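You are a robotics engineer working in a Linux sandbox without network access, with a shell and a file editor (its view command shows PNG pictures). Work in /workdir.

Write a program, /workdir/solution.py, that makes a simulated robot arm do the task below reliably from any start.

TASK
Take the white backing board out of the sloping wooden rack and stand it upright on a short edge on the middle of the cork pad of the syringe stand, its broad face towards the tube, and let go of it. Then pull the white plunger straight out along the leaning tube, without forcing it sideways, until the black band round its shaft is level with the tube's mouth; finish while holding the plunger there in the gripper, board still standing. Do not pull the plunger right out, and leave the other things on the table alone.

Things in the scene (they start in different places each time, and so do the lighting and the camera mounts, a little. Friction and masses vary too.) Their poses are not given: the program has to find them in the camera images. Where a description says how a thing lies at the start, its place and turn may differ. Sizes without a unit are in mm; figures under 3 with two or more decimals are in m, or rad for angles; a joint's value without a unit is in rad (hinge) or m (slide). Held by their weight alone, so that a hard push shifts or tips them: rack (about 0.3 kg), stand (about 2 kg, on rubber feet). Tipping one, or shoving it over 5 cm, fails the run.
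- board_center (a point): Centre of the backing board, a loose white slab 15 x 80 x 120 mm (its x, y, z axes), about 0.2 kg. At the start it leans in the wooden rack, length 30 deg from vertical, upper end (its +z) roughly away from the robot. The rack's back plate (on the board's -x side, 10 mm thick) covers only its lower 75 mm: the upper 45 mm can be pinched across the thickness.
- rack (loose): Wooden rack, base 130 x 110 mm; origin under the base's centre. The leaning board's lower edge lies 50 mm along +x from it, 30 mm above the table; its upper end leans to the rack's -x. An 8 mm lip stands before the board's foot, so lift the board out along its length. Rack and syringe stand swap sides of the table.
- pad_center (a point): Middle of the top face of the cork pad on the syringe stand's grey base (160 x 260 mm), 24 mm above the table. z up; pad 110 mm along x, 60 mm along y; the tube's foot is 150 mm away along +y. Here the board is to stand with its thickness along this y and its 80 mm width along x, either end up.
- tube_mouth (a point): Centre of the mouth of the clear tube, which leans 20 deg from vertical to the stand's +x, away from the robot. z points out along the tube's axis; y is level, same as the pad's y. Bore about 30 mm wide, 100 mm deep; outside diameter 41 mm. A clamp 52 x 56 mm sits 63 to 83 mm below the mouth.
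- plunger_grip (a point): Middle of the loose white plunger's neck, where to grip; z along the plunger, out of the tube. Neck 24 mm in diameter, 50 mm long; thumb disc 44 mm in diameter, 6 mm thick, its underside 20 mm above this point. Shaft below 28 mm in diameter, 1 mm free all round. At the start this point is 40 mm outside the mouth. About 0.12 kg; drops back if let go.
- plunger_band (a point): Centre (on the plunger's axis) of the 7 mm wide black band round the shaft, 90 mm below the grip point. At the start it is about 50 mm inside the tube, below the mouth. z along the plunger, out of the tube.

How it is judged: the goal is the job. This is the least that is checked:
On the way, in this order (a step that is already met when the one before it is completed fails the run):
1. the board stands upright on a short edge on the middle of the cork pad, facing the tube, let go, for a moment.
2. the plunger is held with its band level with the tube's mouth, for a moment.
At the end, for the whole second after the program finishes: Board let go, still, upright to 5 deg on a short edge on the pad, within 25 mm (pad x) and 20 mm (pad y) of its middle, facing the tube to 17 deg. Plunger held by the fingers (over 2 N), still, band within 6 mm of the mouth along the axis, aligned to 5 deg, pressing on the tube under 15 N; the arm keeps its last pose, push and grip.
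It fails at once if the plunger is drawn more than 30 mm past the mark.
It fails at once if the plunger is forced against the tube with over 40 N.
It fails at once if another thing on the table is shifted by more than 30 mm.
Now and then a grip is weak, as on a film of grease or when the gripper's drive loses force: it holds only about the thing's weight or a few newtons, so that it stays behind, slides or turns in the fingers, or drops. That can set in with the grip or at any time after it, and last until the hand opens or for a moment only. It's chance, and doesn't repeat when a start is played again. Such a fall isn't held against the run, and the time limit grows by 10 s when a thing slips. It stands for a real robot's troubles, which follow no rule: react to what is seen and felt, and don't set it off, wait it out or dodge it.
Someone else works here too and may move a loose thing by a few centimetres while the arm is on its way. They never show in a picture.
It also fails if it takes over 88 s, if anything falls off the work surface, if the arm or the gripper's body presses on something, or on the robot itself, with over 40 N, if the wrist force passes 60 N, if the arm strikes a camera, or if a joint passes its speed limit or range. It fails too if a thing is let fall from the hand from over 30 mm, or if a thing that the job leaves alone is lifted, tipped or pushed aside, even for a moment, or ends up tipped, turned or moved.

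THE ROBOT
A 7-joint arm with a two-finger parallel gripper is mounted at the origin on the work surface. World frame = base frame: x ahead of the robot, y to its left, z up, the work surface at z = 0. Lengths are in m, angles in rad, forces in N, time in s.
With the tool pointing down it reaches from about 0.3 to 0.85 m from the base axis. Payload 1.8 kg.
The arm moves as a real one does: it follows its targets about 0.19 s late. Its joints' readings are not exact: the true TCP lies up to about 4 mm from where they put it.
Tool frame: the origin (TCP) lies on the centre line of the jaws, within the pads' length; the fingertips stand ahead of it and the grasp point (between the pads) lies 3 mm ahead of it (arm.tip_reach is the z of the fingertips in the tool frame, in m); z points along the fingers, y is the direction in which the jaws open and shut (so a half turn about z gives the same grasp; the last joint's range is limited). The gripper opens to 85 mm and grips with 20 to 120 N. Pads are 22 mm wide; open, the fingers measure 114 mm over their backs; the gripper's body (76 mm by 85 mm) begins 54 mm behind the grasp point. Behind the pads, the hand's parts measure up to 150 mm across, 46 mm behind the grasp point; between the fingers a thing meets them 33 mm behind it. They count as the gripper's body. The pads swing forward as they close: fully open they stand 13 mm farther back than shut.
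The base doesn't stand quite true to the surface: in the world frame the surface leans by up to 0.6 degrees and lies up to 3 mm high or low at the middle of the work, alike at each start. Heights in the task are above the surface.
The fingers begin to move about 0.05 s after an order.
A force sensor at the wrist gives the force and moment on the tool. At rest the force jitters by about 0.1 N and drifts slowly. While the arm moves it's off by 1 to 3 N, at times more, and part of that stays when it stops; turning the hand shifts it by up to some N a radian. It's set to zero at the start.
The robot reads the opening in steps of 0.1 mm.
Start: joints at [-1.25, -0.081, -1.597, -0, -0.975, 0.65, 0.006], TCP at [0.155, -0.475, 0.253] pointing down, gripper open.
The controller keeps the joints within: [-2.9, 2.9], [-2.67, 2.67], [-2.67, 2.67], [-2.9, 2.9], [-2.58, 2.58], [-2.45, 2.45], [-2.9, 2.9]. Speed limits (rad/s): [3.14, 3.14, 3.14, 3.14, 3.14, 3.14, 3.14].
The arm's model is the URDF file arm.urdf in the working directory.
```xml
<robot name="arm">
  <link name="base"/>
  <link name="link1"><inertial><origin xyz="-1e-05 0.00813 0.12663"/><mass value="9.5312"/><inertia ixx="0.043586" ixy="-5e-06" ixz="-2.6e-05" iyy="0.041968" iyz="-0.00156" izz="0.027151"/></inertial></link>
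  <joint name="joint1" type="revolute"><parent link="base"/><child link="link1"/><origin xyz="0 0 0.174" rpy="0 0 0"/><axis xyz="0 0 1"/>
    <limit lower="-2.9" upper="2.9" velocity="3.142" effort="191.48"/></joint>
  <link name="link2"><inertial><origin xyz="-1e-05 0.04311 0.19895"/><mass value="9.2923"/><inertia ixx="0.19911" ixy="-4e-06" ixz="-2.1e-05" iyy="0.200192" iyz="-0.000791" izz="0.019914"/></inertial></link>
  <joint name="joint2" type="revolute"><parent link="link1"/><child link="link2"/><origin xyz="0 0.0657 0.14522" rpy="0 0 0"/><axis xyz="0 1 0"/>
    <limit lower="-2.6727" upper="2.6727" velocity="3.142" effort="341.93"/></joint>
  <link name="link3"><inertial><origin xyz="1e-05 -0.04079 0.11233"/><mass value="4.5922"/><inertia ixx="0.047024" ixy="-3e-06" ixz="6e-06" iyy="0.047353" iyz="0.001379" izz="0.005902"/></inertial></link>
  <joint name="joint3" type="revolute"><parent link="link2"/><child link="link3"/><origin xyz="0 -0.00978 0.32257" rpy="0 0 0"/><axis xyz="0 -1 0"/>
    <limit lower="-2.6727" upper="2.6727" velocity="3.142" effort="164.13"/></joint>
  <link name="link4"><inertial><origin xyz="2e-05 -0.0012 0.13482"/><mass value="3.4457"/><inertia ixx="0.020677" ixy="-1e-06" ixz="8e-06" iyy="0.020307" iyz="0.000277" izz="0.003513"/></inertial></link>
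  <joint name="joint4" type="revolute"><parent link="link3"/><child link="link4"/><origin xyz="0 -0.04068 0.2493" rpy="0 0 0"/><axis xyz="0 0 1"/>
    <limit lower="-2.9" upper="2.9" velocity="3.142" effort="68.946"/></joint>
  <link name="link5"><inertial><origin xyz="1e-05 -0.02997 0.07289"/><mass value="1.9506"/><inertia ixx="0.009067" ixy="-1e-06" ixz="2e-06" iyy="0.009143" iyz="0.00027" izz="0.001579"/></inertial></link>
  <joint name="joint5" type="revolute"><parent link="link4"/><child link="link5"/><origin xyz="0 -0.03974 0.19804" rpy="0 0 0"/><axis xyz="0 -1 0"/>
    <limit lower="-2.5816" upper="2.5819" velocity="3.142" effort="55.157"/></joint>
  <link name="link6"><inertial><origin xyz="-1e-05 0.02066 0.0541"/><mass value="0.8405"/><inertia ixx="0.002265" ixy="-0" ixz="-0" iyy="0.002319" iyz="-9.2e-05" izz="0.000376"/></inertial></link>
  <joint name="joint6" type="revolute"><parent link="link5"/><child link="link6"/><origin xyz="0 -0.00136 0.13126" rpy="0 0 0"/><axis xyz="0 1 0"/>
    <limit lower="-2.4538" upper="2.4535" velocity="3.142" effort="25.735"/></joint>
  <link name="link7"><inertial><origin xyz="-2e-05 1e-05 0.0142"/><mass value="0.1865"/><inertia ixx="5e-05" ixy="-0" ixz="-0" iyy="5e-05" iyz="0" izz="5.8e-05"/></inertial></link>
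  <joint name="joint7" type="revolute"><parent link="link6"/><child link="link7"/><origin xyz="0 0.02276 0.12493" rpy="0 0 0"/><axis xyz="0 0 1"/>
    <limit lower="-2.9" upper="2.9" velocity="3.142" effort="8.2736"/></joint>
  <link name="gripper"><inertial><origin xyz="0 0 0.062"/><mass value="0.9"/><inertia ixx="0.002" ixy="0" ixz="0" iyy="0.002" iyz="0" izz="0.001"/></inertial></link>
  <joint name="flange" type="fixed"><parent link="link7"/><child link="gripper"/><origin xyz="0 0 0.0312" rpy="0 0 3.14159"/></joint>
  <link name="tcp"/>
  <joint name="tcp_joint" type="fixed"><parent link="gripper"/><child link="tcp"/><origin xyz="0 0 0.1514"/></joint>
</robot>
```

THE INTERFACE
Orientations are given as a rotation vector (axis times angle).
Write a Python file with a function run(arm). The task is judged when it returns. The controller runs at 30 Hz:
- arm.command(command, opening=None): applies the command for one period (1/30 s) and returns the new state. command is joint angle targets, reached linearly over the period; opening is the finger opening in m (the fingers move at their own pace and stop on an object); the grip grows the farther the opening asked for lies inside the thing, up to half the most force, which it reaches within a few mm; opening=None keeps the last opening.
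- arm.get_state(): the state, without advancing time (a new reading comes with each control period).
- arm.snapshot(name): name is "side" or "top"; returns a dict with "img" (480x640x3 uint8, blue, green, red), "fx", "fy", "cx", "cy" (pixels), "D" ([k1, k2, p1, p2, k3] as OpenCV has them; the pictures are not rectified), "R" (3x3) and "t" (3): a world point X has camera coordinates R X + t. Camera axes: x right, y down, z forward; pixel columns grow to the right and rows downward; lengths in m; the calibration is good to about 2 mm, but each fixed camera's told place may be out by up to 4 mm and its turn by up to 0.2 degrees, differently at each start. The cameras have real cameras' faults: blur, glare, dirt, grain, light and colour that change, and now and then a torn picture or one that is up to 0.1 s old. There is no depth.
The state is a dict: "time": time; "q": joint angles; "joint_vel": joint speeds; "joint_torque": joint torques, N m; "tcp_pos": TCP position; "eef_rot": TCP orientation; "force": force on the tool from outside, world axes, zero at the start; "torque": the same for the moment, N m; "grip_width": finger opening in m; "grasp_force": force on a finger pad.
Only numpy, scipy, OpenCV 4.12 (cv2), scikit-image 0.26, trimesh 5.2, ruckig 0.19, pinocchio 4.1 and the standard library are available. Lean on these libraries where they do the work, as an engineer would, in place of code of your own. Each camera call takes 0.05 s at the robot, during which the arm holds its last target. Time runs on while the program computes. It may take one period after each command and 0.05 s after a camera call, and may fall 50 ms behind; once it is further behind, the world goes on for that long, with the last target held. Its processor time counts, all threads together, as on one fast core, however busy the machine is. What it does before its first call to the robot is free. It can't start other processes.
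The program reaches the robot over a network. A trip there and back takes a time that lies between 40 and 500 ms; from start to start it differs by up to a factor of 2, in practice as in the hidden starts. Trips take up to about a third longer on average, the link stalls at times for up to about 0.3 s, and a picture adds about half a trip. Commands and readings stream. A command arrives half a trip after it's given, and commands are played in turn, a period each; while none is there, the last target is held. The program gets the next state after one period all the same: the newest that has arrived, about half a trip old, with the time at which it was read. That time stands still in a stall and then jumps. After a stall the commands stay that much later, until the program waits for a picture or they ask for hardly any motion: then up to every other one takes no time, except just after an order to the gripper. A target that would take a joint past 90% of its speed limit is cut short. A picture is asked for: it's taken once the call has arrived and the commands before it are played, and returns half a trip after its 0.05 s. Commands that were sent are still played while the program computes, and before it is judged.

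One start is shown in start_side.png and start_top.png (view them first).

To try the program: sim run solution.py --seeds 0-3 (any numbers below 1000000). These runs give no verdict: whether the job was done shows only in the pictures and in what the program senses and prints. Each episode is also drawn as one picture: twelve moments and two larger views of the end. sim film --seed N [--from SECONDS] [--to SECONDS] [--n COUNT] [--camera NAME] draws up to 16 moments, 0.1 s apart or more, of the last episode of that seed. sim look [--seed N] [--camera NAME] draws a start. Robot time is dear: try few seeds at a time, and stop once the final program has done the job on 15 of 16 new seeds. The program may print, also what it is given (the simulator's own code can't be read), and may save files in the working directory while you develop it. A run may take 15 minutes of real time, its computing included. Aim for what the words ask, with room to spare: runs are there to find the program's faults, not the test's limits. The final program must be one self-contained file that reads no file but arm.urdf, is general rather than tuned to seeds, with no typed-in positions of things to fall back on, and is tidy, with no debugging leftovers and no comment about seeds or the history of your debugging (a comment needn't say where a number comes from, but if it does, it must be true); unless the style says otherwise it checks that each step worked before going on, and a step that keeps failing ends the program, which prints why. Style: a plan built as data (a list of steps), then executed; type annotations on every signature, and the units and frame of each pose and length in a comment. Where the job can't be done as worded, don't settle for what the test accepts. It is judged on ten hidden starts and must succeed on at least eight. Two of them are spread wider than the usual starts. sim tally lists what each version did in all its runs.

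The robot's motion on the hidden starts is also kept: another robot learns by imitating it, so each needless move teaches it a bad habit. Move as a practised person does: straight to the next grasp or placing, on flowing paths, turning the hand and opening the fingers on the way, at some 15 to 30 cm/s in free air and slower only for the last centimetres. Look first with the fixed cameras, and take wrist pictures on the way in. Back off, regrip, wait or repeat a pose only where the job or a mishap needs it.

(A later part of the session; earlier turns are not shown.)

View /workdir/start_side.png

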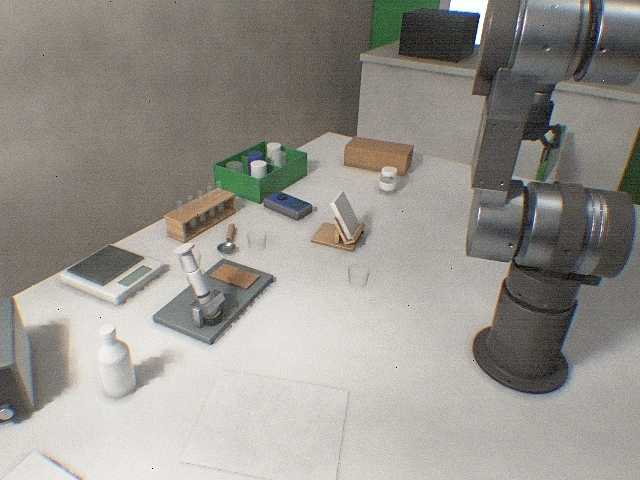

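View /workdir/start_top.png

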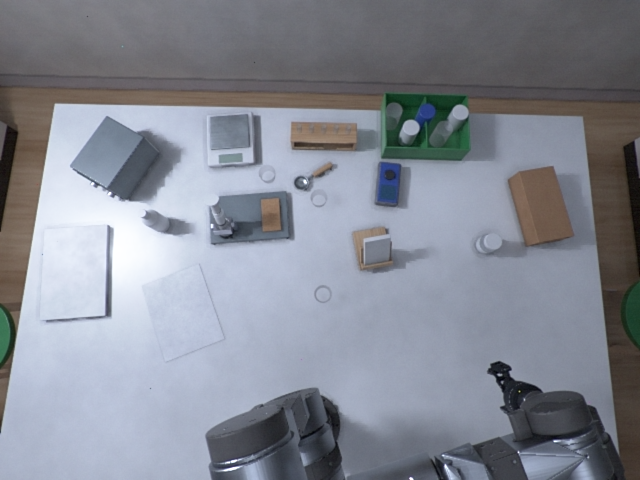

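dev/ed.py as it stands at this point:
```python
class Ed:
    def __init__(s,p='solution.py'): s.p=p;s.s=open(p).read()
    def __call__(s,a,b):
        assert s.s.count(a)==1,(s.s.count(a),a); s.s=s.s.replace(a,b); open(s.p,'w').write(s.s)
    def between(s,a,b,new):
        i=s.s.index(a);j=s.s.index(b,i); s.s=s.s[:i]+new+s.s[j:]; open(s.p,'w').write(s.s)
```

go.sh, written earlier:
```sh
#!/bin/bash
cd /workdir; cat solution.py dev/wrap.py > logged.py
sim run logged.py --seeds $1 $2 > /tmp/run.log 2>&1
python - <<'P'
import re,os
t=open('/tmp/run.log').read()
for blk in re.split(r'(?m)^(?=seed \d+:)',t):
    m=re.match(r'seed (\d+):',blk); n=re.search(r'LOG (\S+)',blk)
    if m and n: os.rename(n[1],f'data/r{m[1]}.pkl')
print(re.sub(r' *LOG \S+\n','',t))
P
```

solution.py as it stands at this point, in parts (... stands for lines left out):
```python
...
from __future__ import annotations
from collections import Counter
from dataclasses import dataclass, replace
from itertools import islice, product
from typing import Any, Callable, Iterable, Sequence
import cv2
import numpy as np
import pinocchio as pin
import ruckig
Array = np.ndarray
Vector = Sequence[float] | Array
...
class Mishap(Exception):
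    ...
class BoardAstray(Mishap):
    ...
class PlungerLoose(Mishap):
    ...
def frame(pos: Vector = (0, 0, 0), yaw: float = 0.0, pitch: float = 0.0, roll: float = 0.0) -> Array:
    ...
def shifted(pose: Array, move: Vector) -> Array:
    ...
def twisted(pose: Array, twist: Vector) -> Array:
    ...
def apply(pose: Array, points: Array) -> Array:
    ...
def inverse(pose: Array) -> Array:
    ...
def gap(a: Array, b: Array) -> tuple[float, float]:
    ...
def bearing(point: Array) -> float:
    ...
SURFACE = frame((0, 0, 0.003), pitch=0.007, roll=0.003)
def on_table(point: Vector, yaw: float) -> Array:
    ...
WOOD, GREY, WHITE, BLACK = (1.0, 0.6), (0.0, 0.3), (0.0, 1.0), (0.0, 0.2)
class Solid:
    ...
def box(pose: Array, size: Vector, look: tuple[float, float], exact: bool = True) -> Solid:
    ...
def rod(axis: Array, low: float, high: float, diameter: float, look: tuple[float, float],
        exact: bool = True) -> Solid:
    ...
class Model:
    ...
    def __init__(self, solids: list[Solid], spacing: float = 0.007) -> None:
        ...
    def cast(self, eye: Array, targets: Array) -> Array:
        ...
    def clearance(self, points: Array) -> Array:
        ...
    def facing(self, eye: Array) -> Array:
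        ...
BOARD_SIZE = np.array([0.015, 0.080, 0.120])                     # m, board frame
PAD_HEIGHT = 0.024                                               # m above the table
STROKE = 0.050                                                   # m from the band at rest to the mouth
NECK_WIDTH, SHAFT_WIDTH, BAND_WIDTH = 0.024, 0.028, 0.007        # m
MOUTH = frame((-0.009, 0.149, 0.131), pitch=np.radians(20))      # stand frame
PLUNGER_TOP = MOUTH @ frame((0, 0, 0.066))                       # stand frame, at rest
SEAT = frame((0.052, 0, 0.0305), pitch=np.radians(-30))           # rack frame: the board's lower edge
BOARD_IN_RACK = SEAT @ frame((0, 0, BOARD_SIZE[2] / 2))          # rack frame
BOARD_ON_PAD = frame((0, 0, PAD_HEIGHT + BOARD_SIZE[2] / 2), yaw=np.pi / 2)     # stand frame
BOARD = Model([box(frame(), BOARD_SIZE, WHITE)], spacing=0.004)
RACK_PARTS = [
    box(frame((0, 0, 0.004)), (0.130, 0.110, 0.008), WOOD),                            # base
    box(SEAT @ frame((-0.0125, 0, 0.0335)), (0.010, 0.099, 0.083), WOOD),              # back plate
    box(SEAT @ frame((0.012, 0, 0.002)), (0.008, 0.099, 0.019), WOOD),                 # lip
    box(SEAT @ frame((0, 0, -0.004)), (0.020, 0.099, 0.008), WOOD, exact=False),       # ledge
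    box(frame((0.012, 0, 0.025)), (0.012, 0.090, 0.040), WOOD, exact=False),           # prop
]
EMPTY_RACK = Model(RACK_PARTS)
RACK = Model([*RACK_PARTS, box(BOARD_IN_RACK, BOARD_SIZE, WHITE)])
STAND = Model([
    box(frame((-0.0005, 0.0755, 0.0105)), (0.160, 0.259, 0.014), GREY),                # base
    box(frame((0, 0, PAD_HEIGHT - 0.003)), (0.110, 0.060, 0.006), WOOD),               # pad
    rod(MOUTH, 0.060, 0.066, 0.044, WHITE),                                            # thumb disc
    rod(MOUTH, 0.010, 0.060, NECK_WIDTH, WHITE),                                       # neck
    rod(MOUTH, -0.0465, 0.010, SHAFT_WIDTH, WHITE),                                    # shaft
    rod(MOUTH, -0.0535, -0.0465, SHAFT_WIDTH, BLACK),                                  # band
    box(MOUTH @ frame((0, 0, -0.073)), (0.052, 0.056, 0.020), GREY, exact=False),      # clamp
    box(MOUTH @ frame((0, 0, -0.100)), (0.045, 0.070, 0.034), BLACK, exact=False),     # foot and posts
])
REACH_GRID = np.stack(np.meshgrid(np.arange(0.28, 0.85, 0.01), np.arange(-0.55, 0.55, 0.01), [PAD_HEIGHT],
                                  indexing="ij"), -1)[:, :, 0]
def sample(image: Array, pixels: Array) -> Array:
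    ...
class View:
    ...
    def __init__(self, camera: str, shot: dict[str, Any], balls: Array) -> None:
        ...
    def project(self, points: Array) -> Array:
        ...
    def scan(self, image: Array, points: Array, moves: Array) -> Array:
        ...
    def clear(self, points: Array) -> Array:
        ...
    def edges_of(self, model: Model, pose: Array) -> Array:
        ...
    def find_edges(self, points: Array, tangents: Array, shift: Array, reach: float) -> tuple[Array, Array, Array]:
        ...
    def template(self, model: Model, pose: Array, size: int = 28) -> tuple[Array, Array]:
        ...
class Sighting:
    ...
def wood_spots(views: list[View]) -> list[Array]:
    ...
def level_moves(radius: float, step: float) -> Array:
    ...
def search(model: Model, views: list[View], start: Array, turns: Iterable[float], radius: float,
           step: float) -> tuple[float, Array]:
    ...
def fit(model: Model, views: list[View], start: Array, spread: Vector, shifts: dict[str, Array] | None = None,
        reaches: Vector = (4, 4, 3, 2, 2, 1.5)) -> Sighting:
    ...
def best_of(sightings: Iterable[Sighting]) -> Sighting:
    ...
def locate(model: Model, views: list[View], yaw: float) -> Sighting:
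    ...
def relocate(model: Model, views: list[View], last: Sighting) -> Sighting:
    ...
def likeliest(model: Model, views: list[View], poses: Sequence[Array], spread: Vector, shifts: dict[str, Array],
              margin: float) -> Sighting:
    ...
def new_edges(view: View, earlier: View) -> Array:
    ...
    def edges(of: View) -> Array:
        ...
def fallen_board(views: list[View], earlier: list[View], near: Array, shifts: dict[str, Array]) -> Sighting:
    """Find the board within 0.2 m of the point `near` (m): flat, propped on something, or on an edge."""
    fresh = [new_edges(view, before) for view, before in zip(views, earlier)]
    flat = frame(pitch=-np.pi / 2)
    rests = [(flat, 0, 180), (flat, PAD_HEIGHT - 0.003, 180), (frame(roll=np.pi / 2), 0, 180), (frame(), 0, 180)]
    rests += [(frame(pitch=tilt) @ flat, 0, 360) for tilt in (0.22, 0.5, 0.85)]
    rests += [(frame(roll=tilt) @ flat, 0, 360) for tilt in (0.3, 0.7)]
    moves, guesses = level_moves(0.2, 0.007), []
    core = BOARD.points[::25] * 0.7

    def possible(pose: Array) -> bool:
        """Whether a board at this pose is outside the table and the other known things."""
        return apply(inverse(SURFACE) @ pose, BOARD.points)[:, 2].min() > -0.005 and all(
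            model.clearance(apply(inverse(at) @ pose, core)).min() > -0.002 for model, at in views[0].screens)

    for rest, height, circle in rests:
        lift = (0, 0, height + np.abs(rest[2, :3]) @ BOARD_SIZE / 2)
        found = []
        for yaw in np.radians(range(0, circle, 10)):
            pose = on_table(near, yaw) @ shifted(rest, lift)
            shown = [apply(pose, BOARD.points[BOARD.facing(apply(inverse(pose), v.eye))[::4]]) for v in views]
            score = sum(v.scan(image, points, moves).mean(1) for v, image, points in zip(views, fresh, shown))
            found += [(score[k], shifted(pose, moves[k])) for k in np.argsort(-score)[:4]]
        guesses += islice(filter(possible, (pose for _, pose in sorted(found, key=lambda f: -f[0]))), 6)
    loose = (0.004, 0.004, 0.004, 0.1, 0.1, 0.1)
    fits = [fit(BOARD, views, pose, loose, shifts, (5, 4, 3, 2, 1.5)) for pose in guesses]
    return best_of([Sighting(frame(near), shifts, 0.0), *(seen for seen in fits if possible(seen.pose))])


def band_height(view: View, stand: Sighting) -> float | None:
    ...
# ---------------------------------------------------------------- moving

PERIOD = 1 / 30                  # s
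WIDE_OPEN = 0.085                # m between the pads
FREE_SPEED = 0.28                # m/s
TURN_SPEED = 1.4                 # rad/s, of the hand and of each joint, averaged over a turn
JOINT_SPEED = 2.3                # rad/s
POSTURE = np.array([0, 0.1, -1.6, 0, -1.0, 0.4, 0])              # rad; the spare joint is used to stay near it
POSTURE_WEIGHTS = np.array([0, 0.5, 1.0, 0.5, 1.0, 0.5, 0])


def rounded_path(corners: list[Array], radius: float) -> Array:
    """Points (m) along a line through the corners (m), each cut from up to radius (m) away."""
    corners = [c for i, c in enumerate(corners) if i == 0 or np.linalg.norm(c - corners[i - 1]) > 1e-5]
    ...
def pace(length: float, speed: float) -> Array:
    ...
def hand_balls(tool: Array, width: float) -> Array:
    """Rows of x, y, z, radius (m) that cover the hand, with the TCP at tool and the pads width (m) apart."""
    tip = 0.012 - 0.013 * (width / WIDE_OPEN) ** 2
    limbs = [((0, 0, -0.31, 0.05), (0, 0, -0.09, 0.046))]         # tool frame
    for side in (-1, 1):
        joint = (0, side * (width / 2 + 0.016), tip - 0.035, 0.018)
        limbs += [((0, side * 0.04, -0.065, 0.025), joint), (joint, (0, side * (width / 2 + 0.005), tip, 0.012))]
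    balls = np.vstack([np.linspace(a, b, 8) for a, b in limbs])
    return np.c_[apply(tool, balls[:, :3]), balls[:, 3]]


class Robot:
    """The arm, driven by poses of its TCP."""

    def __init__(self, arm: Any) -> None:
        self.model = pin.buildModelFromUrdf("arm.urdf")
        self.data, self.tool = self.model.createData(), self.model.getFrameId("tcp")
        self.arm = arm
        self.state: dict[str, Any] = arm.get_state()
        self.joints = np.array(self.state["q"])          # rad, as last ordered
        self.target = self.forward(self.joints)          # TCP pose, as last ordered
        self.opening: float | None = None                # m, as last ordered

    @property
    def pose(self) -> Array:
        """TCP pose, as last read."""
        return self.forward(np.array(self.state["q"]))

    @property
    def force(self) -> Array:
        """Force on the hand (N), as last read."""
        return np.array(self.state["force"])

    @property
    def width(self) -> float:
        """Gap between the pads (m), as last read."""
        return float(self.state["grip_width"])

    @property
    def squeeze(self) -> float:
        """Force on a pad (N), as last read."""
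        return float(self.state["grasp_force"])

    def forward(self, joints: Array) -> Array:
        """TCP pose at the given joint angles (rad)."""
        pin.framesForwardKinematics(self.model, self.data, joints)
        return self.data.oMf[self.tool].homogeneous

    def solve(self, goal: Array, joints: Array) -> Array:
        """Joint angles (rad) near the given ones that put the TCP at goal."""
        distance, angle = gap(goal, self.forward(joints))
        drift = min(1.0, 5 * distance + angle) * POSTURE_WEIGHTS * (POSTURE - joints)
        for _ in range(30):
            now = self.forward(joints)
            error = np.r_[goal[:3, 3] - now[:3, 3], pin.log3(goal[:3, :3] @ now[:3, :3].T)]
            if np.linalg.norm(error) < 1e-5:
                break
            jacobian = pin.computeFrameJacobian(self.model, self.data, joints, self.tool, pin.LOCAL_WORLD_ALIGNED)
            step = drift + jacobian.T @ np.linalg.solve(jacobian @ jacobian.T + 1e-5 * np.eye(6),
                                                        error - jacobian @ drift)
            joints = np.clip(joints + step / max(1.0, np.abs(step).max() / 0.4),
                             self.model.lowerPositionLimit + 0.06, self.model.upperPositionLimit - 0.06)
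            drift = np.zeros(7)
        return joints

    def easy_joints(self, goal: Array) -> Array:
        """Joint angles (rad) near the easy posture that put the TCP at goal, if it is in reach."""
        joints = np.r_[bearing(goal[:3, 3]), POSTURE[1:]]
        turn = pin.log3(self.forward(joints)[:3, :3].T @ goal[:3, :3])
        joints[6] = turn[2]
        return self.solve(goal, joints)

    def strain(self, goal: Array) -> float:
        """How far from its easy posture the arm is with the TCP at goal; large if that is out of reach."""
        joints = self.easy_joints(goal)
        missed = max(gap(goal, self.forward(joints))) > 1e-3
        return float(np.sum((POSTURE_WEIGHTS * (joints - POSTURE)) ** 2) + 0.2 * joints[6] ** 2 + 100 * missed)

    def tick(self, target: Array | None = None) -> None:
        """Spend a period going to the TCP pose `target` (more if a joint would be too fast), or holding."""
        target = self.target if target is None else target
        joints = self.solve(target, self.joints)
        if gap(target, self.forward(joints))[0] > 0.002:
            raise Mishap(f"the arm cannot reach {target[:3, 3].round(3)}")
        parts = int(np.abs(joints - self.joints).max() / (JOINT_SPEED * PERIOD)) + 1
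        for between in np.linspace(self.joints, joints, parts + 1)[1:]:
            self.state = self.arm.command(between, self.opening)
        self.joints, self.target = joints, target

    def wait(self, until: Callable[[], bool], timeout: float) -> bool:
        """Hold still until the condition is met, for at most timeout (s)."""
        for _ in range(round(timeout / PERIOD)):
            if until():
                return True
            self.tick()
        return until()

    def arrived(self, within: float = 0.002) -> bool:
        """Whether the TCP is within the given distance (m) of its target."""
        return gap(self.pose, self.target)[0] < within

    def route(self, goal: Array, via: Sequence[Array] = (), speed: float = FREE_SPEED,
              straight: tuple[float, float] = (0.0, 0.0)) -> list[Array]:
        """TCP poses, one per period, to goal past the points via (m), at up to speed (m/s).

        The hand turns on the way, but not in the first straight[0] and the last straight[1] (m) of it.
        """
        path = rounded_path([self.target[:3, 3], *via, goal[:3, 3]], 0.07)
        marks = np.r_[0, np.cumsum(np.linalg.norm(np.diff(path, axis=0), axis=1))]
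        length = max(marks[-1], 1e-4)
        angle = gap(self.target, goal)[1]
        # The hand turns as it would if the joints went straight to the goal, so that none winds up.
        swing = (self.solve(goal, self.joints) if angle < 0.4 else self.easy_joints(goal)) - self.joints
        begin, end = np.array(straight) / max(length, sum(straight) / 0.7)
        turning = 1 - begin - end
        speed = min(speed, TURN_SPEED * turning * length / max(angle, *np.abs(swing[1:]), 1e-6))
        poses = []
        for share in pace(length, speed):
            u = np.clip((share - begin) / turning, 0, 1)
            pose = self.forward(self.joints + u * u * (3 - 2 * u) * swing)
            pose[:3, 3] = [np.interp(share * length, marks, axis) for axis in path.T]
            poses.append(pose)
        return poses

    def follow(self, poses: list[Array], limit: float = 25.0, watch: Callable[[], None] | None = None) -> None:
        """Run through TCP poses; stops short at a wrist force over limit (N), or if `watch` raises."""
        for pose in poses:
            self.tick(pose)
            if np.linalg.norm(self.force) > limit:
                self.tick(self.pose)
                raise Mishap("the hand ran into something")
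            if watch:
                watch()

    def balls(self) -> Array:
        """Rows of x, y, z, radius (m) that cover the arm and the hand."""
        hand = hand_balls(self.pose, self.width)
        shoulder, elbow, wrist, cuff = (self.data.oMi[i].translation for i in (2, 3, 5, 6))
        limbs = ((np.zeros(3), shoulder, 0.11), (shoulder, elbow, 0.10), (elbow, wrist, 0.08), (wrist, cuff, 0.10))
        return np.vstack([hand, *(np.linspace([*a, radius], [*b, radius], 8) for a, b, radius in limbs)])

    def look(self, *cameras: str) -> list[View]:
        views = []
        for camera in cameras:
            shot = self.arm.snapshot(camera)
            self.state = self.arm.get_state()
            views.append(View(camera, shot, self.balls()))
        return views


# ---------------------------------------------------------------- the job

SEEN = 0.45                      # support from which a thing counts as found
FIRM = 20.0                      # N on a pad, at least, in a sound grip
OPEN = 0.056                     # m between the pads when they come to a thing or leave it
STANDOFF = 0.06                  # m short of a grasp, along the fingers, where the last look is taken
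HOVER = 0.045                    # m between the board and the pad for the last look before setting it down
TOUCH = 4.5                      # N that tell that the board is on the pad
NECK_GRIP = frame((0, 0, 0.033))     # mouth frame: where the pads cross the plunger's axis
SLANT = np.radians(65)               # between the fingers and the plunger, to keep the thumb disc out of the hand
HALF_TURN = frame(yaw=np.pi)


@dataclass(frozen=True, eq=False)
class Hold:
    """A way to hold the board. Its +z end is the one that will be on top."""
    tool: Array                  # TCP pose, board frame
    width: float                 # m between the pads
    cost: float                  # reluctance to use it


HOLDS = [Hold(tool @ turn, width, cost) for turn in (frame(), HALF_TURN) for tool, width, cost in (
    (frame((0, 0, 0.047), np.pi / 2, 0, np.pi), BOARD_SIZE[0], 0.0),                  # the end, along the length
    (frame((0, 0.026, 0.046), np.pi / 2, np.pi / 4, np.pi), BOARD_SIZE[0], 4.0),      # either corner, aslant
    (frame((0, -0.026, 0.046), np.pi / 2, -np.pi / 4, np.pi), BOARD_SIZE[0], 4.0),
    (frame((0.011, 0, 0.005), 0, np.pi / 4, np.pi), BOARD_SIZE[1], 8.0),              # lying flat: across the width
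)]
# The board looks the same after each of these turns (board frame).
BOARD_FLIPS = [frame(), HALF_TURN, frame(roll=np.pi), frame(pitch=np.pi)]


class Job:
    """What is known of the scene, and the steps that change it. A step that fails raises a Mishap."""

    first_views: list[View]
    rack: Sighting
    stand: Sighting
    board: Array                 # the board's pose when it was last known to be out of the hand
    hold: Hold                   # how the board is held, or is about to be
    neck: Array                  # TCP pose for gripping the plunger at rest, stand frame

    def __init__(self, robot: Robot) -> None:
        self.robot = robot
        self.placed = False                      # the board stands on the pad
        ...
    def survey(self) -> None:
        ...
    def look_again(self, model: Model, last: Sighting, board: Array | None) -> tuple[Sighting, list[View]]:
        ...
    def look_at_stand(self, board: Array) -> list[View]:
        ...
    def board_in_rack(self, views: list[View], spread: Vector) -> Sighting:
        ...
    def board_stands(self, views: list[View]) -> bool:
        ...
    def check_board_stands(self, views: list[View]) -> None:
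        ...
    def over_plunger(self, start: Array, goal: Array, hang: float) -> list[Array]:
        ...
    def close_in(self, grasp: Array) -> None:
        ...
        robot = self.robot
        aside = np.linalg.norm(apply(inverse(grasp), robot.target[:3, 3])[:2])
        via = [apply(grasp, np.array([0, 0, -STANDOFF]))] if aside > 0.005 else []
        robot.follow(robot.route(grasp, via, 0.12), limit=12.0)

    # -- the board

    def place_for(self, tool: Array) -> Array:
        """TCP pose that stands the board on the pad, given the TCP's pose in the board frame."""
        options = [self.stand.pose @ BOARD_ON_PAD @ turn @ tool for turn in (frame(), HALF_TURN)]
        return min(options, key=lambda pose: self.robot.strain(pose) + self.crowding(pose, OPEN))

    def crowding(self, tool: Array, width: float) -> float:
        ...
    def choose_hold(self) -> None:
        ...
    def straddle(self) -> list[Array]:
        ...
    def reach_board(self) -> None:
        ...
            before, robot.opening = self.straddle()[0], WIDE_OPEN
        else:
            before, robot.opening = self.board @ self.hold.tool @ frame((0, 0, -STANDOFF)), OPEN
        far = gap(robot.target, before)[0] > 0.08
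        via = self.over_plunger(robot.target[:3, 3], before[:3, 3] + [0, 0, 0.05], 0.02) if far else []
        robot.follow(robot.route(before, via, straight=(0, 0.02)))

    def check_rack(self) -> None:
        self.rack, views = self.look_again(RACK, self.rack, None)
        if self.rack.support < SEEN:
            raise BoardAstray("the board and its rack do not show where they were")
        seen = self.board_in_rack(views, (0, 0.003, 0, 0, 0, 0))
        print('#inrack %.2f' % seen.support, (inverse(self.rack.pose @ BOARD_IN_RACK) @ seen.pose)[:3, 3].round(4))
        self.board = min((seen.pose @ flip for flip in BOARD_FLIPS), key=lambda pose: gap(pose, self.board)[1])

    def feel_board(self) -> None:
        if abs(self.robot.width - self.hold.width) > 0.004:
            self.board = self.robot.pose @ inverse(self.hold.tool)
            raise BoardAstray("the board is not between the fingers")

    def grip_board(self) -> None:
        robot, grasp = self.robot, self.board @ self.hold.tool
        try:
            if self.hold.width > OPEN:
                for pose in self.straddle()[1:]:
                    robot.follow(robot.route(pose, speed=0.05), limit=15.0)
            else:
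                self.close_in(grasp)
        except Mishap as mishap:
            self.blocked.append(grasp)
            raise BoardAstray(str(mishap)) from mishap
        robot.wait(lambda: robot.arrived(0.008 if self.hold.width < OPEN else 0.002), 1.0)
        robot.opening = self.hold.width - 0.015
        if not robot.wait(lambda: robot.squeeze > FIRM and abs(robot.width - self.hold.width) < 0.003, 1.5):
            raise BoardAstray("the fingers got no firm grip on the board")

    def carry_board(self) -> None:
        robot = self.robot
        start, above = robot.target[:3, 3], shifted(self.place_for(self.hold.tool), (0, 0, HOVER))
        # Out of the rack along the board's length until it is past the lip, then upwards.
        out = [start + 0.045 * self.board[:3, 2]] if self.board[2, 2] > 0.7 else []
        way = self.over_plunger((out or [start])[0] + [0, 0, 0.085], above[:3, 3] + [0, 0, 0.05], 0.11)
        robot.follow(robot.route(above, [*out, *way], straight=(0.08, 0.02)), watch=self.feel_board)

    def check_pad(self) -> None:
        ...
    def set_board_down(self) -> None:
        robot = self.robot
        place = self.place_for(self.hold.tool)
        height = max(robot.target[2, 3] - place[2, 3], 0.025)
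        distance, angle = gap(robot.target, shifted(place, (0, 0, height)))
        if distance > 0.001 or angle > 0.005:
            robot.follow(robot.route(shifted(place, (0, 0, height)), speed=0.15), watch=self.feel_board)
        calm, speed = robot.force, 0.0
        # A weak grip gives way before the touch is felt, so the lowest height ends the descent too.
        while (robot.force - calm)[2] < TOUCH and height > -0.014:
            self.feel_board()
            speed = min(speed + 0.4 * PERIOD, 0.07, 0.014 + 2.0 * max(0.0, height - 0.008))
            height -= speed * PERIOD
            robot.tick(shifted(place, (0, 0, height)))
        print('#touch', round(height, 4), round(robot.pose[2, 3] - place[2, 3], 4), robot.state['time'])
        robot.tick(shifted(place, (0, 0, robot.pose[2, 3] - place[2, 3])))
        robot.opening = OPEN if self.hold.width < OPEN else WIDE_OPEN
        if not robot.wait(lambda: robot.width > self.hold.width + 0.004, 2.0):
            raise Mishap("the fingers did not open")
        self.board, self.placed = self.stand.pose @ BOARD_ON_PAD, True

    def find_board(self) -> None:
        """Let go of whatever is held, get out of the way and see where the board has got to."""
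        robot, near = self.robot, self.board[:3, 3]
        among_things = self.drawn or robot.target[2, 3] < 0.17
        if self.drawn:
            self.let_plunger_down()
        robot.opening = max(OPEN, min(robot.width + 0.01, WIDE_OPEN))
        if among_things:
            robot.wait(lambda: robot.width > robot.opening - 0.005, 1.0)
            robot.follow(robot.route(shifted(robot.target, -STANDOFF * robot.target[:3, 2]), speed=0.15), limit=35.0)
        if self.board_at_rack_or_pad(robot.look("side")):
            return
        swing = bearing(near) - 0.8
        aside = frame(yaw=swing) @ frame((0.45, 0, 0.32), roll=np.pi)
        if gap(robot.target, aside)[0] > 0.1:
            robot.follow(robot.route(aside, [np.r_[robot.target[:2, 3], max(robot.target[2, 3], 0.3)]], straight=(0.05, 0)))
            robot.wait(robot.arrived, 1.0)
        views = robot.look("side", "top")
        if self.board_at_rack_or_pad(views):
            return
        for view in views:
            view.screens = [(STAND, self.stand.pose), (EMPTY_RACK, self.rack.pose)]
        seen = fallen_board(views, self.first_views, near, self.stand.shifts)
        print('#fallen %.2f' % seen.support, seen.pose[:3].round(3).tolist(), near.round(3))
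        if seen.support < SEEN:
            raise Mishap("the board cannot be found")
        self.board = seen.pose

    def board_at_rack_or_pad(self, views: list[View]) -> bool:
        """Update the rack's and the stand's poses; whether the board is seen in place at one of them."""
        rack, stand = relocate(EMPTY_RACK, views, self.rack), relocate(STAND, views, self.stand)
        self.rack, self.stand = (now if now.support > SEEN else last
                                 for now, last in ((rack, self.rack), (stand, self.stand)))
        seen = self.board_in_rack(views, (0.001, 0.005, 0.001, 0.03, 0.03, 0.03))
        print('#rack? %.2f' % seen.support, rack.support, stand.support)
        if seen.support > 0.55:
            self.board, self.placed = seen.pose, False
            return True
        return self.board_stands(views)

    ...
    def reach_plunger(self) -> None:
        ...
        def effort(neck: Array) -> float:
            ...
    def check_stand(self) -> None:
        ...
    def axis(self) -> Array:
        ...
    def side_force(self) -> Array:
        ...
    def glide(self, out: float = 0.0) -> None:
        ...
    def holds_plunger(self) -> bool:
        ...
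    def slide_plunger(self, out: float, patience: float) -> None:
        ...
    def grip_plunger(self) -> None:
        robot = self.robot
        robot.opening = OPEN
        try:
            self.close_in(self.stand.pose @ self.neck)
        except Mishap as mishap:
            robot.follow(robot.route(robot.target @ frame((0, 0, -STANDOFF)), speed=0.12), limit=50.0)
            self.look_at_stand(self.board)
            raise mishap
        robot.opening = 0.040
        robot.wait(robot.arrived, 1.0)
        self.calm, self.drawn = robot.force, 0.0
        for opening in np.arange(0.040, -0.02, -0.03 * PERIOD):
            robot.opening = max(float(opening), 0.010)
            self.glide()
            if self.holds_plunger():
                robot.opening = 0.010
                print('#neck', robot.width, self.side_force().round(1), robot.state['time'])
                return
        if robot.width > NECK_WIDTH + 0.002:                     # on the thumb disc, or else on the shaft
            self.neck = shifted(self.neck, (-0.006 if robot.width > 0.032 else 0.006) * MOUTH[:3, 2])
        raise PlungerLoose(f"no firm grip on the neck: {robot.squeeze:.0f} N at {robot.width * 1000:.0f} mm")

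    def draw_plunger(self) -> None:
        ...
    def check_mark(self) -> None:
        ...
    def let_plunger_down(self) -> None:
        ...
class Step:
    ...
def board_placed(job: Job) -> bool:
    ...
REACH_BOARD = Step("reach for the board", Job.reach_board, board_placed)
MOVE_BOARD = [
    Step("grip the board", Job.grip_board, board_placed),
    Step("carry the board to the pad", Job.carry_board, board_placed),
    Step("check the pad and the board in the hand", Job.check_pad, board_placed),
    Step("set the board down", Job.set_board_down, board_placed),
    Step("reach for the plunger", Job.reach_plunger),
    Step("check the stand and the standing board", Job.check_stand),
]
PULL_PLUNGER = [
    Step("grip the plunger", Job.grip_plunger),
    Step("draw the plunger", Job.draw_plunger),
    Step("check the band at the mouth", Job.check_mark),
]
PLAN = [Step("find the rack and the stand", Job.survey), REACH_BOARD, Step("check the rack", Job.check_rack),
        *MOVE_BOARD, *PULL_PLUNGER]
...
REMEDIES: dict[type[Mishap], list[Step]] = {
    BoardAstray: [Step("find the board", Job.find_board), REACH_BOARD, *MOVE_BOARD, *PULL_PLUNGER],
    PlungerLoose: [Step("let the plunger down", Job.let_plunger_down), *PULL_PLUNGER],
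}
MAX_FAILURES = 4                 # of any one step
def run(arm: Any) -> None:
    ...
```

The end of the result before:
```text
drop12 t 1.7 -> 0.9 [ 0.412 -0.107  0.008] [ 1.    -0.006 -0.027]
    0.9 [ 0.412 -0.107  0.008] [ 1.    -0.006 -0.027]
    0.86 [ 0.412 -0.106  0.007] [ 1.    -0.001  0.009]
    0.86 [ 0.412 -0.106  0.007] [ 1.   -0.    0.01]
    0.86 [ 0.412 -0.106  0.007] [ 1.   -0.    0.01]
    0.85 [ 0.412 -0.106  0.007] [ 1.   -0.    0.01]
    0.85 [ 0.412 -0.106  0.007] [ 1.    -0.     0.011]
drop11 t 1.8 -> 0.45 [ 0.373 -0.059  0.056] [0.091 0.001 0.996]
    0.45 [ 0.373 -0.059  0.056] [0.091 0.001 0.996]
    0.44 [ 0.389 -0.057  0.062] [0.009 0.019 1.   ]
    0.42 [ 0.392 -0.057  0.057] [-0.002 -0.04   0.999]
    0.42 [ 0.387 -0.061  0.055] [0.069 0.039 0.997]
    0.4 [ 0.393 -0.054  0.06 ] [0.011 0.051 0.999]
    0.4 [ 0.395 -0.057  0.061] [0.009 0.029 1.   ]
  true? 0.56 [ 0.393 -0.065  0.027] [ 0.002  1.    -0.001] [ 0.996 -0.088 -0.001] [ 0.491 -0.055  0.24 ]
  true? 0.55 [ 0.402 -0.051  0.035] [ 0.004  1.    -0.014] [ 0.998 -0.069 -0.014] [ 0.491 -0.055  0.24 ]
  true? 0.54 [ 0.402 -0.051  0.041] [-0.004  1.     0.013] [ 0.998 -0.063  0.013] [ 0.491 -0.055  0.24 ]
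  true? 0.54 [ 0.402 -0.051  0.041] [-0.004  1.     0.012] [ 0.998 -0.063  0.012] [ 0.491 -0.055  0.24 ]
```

```bash
cd /workdir; python - <<'E'
import sys; sys.path.insert(0,'dev')
from ed import Ed
e=Ed()
e("    for ball in view.balls:\n","    fresh[view.cues[..., 0] > 0.1] = 0\n    for ball in view.balls:\n")
e("without those of the arm.","without those on wood and on the arm.")
E
OMP_NUM_THREADS=1 python dev/fall.py drop12 drop11
```

View /tmp/z.png

```text
drop12 t 1.7 -> 0.9 [ 0.412 -0.107  0.008] [ 1.    -0.006 -0.027]
    0.9 [ 0.412 -0.107  0.008] [ 1.    -0.006 -0.027]
    0.86 [ 0.412 -0.106  0.007] [ 1.    -0.001  0.009]
    0.86 [ 0.412 -0.106  0.007] [ 1.   -0.    0.01]
    0.86 [ 0.412 -0.106  0.007] [ 1.   -0.    0.01]
    0.85 [ 0.412 -0.106  0.007] [ 1.   -0.    0.01]
    0.85 [ 0.412 -0.106  0.007] [ 1.    -0.     0.011]
drop11 t 1.7 -> 0.45 [ 0.373 -0.059  0.056] [0.091 0.001 0.996]
    0.45 [ 0.373 -0.059  0.056] [0.091 0.001 0.996]
    0.44 [ 0.389 -0.057  0.062] [0.009 0.019 1.   ]
    0.42 [ 0.392 -0.057  0.057] [-0.002 -0.04   0.999]
    0.42 [ 0.387 -0.061  0.055] [0.069 0.039 0.997]
    0.4 [ 0.393 -0.054  0.06 ] [0.011 0.051 0.999]
    0.4 [ 0.374 -0.046  0.062] [0.062 0.065 0.996]
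  true? 0.56 [ 0.393 -0.065  0.027] [ 0.002  1.    -0.001] [ 0.996 -0.088 -0.001] [ 0.491 -0.055  0.24 ]
  true? 0.55 [ 0.402 -0.051  0.035] [ 0.004  1.    -0.014] [ 0.998 -0.069 -0.014] [ 0.491 -0.055  0.24 ]
  true? 0.54 [ 0.402 -0.051  0.041] [-0.004  1.     0.013] [ 0.998 -0.063  0.013] [ 0.491 -0.055  0.24 ]
  true? 0.54 [ 0.402 -0.051  0.041] [-0.004  1.     0.012] [ 0.998 -0.063  0.012] [ 0.491 -0.055  0.24 ]
```

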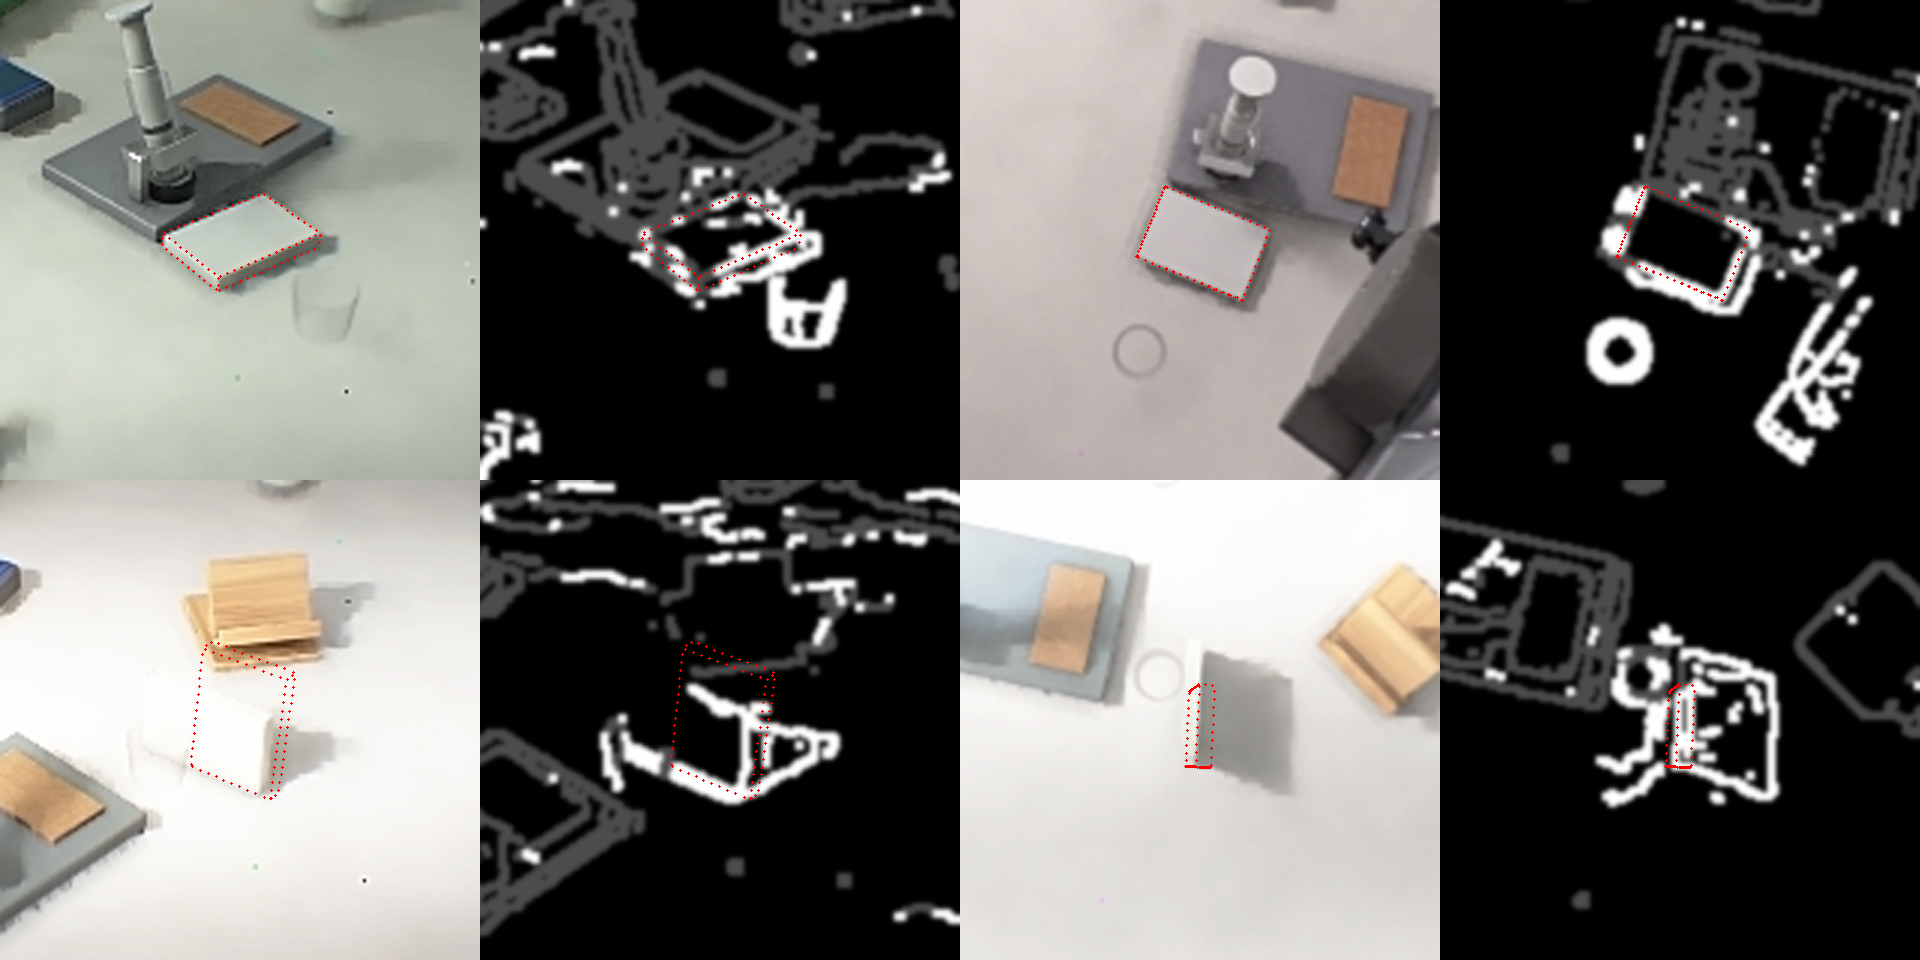

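```bash
cd /workdir; python - <<'E'
import sys; sys.path.insert(0,'dev')
from ed import Ed
e=Ed()
e("            found += [(score[k], shifted(pose, moves[k])) for k in np.argsort(-score)[:4]]\n",
"""            score *= score == cv2.dilate(score.reshape(round(len(moves) ** 0.5), -1), np.ones((3, 3))).ravel()
            found += [(score[k], shifted(pose, moves[k])) for k in np.argsort(-score)[:4]]
""")
e("key=lambda f: -f[0]))), 6)","key=lambda f: -f[0]))), 10)")
E
OMP_NUM_THREADS=1 python dev/fall.py drop12 drop11
```

```text
drop12 t 2.0 -> 0.89 [ 0.412 -0.106  0.008] [ 0.999 -0.007 -0.033]
    0.89 [ 0.412 -0.106  0.008] [ 0.999 -0.007 -0.033]
    0.86 [ 0.412 -0.106  0.007] [ 1.    -0.001  0.009]
    0.85 [ 0.412 -0.106  0.007] [ 1.   -0.    0.01]
    0.76 [ 0.413 -0.106  0.016] [ 0.981  0.194 -0.   ]
    0.74 [ 0.412 -0.106  0.015] [ 0.988 -0.004  0.153]
    0.73 [ 0.412 -0.106  0.017] [0.984 0.021 0.174]
drop11 t 2.0 -> 0.46 [ 0.325 -0.108  0.058] [ 0.005 -0.006  1.   ]
    0.46 [ 0.325 -0.108  0.058] [ 0.005 -0.006  1.   ]
    0.45 [ 0.373 -0.059  0.056] [0.091 0.001 0.996]
    0.44 [ 0.401 -0.049  0.038] [ 0.055  0.998 -0.01 ]
    0.43 [ 0.335 -0.088  0.058] [ 0.003 -0.05   0.999]
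    0.42 [ 0.392 -0.057  0.057] [-0.002 -0.04   0.999]
    0.42 [ 0.387 -0.061  0.055] [0.069 0.039 0.997]
  true? 0.56 [ 0.393 -0.065  0.027] [ 0.002  1.    -0.001] [ 0.996 -0.088 -0.001] [ 0.491 -0.055  0.24 ]
  true? 0.55 [ 0.402 -0.051  0.035] [ 0.004  1.    -0.014] [ 0.998 -0.069 -0.014] [ 0.491 -0.055  0.24 ]
  true? 0.54 [ 0.402 -0.051  0.041] [-0.004  1.     0.013] [ 0.998 -0.063  0.013] [ 0.491 -0.055  0.24 ]
  true? 0.54 [ 0.402 -0.051  0.041] [-0.004  1.     0.012] [ 0.998 -0.063  0.012] [ 0.491 -0.055  0.24 ]
```

```bash
cd /workdir; python - <<'E'
import sys; sys.path.insert(0,'dev')
from ed import Ed
e=Ed()
e('''    fits = [fit(BOARD, views, pose, loose, shifts, (5, 4, 3, 2, 1.5)) for pose in guesses]
''','''    fits = sorted((fit(BOARD, views, pose, loose, shifts, (5, 4, 3, 2, 1.5)) for pose in guesses),
                  key=lambda seen: -seen.support)
    fits += [fit(BOARD, views, seen.pose, loose, shifts) for seen in fits[:10]]
''')
e('''        if seen.support < SEEN:
            raise Mishap("the board cannot''','''        if seen.support < SURE:
            raise Mishap("the board cannot''')
e("if seen.support > 0.55:","if seen.support > SURE:")
e("FIRM = 20.0 ","SURE = 0.52                      # the same, for a thing that might be anywhere\nFIRM = 20.0 ")
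# bump guard
e('''stops short at a wrist force over limit (N), or if `watch` raises."""
        for pose in poses:''','''stops short at a wrist force over limit (N), or if `watch` raises.

        A load that is there from the start raises the limit, so that the hand can always get away.
        """
        limit = max(limit, float(np.linalg.norm(self.force)) + 8.0)
        for pose in poses:''')
e(", speed=0.12), limit=50.0)",", speed=0.12))")
e(", speed=0.15), limit=35.0)",", speed=0.15))")
# holds
e("    (frame((0.011, 0, 0.005), 0, np.pi / 4, np.pi), BOARD_SIZE[1], 8.0),              # lying flat: across the width\n",
  "    (frame((0.011, 0, 0.005), 0, np.pi / 4, np.pi), BOARD_SIZE[1], 8.0),              # lying flat: across the width\n    (frame((0.011, 0, 0.035), 0, np.pi / 4, np.pi), BOARD_SIZE[1], 11.0),             # the same, near the end\n")
e('''    cost: float                  # reluctance to use it
''','''    cost: float                  # reluctance to use it

    @property
    def across(self) -> bool:
        """Whether the pads span the board's width rather than its thickness."""
        return self.width > OPEN

    @property
    def opening(self) -> float:
        """Gap between the pads (m) for coming and leaving."""
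        return WIDE_OPEN if self.across else OPEN

    def approach(self, board: Array) -> list[Array]:
        """TCP poses from the standoff to the grasp, for a board at the given pose.

        The width only just fits between the pads, so there the hand comes tilted, lowers one pad beside
        the board, nudges the board square with it, and then lowers the other.
        """
        if not self.across:
            return [board @ self.tool @ frame((0, 0, -STANDOFF)), board @ self.tool]
        side = self.tool[1, 1]
        pivot = frame((-0.004, side * WIDE_OPEN / 2, 0))         # board frame: the first pad's tip
        tilted = pivot @ frame(yaw=side * 0.23) @ inverse(pivot) @ self.tool
        return [board @ shifted(pose, (up, side * out, 0)) for pose, up, out in (
            (tilted, STANDOFF, 0.007), (tilted, 0, 0.007), (tilted, 0, -0.008), (self.tool, 0, -0.006))]
''')
e.between("    def place_for","    def check_rack",'''    def room(self, tool: Array, width: float) -> float:
        """Room (m) between the hand, at the TCP pose tool and width (m) open, and the stand or the rack."""
        balls = hand_balls(tool, width)
        return min((model.clearance(apply(inverse(seen.pose), balls[:, :3])) - balls[:, 3]).min()
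                   for model, seen in ((STAND, self.stand), (EMPTY_RACK, self.rack)))

    def place_for(self, hold: Hold) -> Array:
        """TCP pose that stands the board on the pad. A hand across the width must not be on the tube's side."""
        turns = [HALF_TURN] if hold.across else [frame(), HALF_TURN]
        return min((self.stand.pose @ BOARD_ON_PAD @ turn @ hold.tool for turn in turns), key=self.robot.strain)

    def choose_hold(self) -> None:
        """Pick the hold, and the end of the board to go on top, that is easiest to take and to set down."""
        options = []
        for flip, hold in product(BOARD_FLIPS, HOLDS):
            board = self.board @ flip
            way = hold.approach(board)
            fits = board[2, 0] > 0.75 if hold.across else abs(board[2, 0]) < 0.8
            if fits and way[-1][2, 2] < -0.5 and min(self.room(pose, hold.opening) for pose in way) > -0.003:
                cost = (hold.cost + self.robot.strain(shifted(way[0], (0, 0, 0.04)))
                        + self.robot.strain(self.place_for(hold))
                        + 5 * sum(max(gap(way[-1], tried)) < 0.2 for tried in self.blocked))
                options += [(cost, board, hold)] if cost < OUT_OF_REACH else []
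        if not options:
            raise BoardAstray("the board lies where the hand cannot take it")
        _, self.board, self.hold = min(options, key=lambda option: option[0])
        print('#hold', HOLDS.index(self.hold), round(_, 1), len(options))

    def reach_board(self) -> None:
        robot = self.robot
        self.choose_hold()
        before, robot.opening = self.hold.approach(self.board)[0], self.hold.opening
        far = gap(robot.target, before)[0] > 0.08
        via = self.over_plunger(robot.target[:3, 3], before[:3, 3] + [0, 0, 0.05], 0.02) if far else []
        robot.follow(robot.route(before, via, straight=(0, 0.02)))

''')
e("0.2 * joints[6] ** 2 + 100 * missed)","0.2 * joints[6] ** 2\n                     + OUT_OF_REACH * missed)")
e("large if that is out of reach.","OUT_OF_REACH or more if it fails.")
e("POSTURE = np","OUT_OF_REACH = 100.0             # the strain of a pose that the arm cannot take\nPOSTURE = np")
e.between("    def grip_board","    def carry_board",'''    def grip_board(self) -> None:
        robot, way = self.robot, self.hold.approach(self.board)
        try:
            if self.hold.across:
                for pose in way[1:]:
                    poses = robot.route(pose, speed=0.05 if pose is way[1] else 0.02)
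                    robot.follow(poses + [pose] * 8, limit=10.0)
            else:
                self.close_in(way[-1])
        except Mishap as mishap:
            self.blocked.append(way[-1])
            raise BoardAstray(str(mishap)) from mishap
        robot.wait(lambda: robot.arrived(0.008), 1.0)
        robot.opening = self.hold.width - 0.015
        if not robot.wait(lambda: robot.squeeze > FIRM and abs(robot.width - self.hold.width) < 0.003, 1.5):
            raise BoardAstray("the fingers got no firm grip on the board")

''')
e.s=e.s.replace("self.place_for(self.hold.tool)","self.place_for(self.hold)")
e("robot.opening = OPEN if self.hold.width < OPEN else WIDE_OPEN","robot.opening = self.hold.opening")
# plunger centring
e.between("        for opening in np.arange(0.040","        if robot.width > NECK_WIDTH + 0.002:  ",'''        centred = False
        for opening in np.arange(0.040, -0.02, -0.022 * PERIOD):
            robot.opening = max(float(opening), 0.010)
            self.glide()
            push = self.side_force() @ robot.target[:3, 1]
            if not centred and abs(push) > 1.5 and NECK_WIDTH < robot.width < 0.039:
                # One pad has met the neck: half the gap that is left is how far the hand is off centre.
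                off = np.sign(push) * ((robot.width - NECK_WIDTH) / 2 + 0.001)
                print('#off', round(off, 4))
                robot.opening, centred = robot.width, True
                robot.follow(robot.route(robot.target @ frame((0, off, 0)), speed=0.04))
            elif self.holds_plunger():
                robot.opening = 0.010
                print('#neck', robot.width, self.side_force().round(1), robot.state['time'])
                return
''')
E
OMP_NUM_THREADS=1 python dev/fall.py drop12 drop11 | grep drop;  OMP_NUM_THREADS=1 python dev/kin.py 100
dev/go.sh 2 "('carry_board',33,12,0.025)";  dev/go.sh 16 "('carry_board',36,12,0.025)"; dev/go.sh 13 "('carry_board',40,1,0.0158)"
```

```text
drop12 t 2.1 -> 0.89 [ 0.412 -0.106  0.008] [ 0.999 -0.007 -0.033]
drop11 t 2.2 -> 0.48 [ 0.326 -0.107  0.058] [ 0.009 -0.02   1.   ]
v1..7 | q3min q3max q4 q7 wrist_r | hand-stand board-stand board-rack hand-board | T hold r
0 [ 0.47  0.43  0.49  0.22  0.21  0.39  0.4  -2.39 -1.44  0.12  0.41  0.27  0.44 25.04 -0.   12.15 12.6   0.    0.41]
5 [ 0.52  0.6   0.73  0.29  0.26  0.51  0.53 -2.3  -1.26  0.16  0.63  0.31  1.07 26.47 -0.   13.09 13.1   0.    0.46]
50 [ 0.8   1.47  1.88  0.87  0.38  1.84  1.28 -2.02 -0.84  0.43  1.34  0.4  26.47 40.07  0.   13.33 15.    0.    0.59]
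95 [ 1.34  1.83  2.27  1.62  1.03  2.27  2.12 -1.78 -0.25  0.86  1.93  0.48 34.22 45.    0.   13.47 16.44  0.    0.72]
100 [ 1.44  1.9   2.3   2.02  2.03  2.3   2.13 -1.76 -0.07  0.93  2.03  0.5  34.68 45.    0.   13.49 17.07  4.    0.74]
corner holds at r [0.72 0.73 0.74]
seed 2: ran (31.14 s, 2.62 s of it while the program computed)
  peaks : {'wrist_N': 12.66, 'joint_speed': 0.65}
    #survey 0.8300064206123352 0.8428357243537903 [ 5.68192075e-01  2.30984049e-01 -1.84537513e-04] [ 0.61386675 -0.26091526 -0.002208  ]
    #hold 0 2.8 8
    #again 0.91 [0. 0.] 3.6583
    #inrack 0.91 [ 0.      0.0006 -0.    ]
    could not carry the board to the pad: the board is not between the fingers
    #rack? 0.31 0.801267056465149 0.8756769585609436
    #stands 0.23 [-0.0057 -0.0137  0.    ] 0.028
    #rack? 0.39 0.8001255679130554 0.8631845998764038
    #stands 0.29 [0.004  0.0154 0.    ] 0.024
    #fallen 0.75 [[0.923, -0.003, 0.384, 0.55], [0.384, -0.021, -0.923, -0.012], [0.011, 1.0, -0.018, 0.038]] [ 0.609 -0.182  0.199]
    #hold 2 5.5 8
    #again 0.84 [0. 0.] 20.4167
    #inhand 0.64 0.0056 0.064
    the board has slid 6 mm and turned 4 deg in the fingers
    #touch -0.006 -0.0001 22.8083
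    #again 0.88 [0. 0.] 25.25
    #stands 0.76 [ 0.0063  0.0081 -0.0001] 0.022
    #off 0.0014
    #neck 0.022494 [-1.3 -4.3  0. ] 27.8833
    #stands 0.84 [ 0.0065  0.0088 -0.    ] 0.022
    #band -0.0004999999999999449 [-0.2  1.7  0.2] 29.725
    done: the board stands on the pad and the plunger is held at its mark
seed 2 drawn, picture: /workdir/pics/film_36_2.png
1 run

seed 16: ran (28.87 s, 2.49 s of it while the program computed)
  peaks : {'wrist_N': 11.36, 'joint_speed': 0.5}
    #survey 0.809553325176239 0.7966070175170898 [ 0.53871246 -0.34780964 -0.0021512 ] [ 6.30273101e-01  2.68538867e-01 -3.46921450e-04]
    #hold 0 3.9 8
    #again 0.86 [0. 0.] 4.8083
    #inrack 0.86 [ 0.      0.0001 -0.    ]
    could not carry the board to the pad: the board is not between the fingers
    #rack? 0.22 0.7520996618270874 0.8570146250724793
    #stands 0.31 [ 0.0154  0.0138 -0.0002] 0.001
    #rack? 0.27 0.789149432182312 0.8404469180107117
    #stands 0.35 [ 0.0145  0.0139 -0.0002] 0.018
    #fallen 0.75 [[-0.948, -0.038, 0.315, 0.564], [0.315, 0.012, 0.949, -0.018], [-0.04, 0.999, 0.0, 0.042]] [0.616 0.17  0.233]
    #hold 6 5.5 4
    #again 0.85 [0. 0.] 19.6
    #inhand 0.86 -0.0065 0.004
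    #touch -0.0031 0.0023 21.4333
    #again 0.86 [0. 0.] 23.1583
    #stands 0.73 [-0.0083 -0.0075  0.    ] 0.106
    #off -0.004
    #neck 0.023184 [-1.2  0.8  0.4] 25.65
    #stands 0.77 [ 0.0013 -0.0054  0.0001] 0.11
    #band 0.0010000000000000564 [ 0.4 -0.1 -0.1] 27.4667
    done: the board stands on the pad and the plunger is held at its mark
seed 16 drawn, picture: /workdir/pics/film_37_16.png
1 run

seed 13: ran (20.22 s, 0.53 s of it while the program computed)
  peaks : {'wrist_N': 12.44, 'joint_speed': 0.64}
    #survey 0.8398688435554504 0.764551043510437 [ 0.60095984 -0.35759818 -0.00230369] [4.78032009e-01 1.90924447e-01 1.20775705e-04]
    #hold 0 1.1 12
    #again 0.81 [0. 0.] 4.2083
    #inrack 0.88 [ 0.      0.0001 -0.    ]
    #again 0.95 [0. 0.] 9.4167
    #inhand 0.88 -0.0038 0.018
    #touch -0.0045 0.0014 11.3583
    #again 0.97 [0. 0.] 13.4167
    #stands 0.86 [-0.0002 -0.0032  0.0002] 0.003
    #off 0.0036
    #neck 0.022217999999999998 [-7.6 -4.7  2.2] 16.325
    #stands 0.88 [-0.0004 -0.0049 -0.0002] 0.012
    #band 5.551115123125783e-17 [ 1.4  1.4 -0.3] 18.8167
    done: the board stands on the pad and the plunger is held at its mark
seed 13 drawn, picture: /workdir/pics/film_38_13.png
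1 run
```

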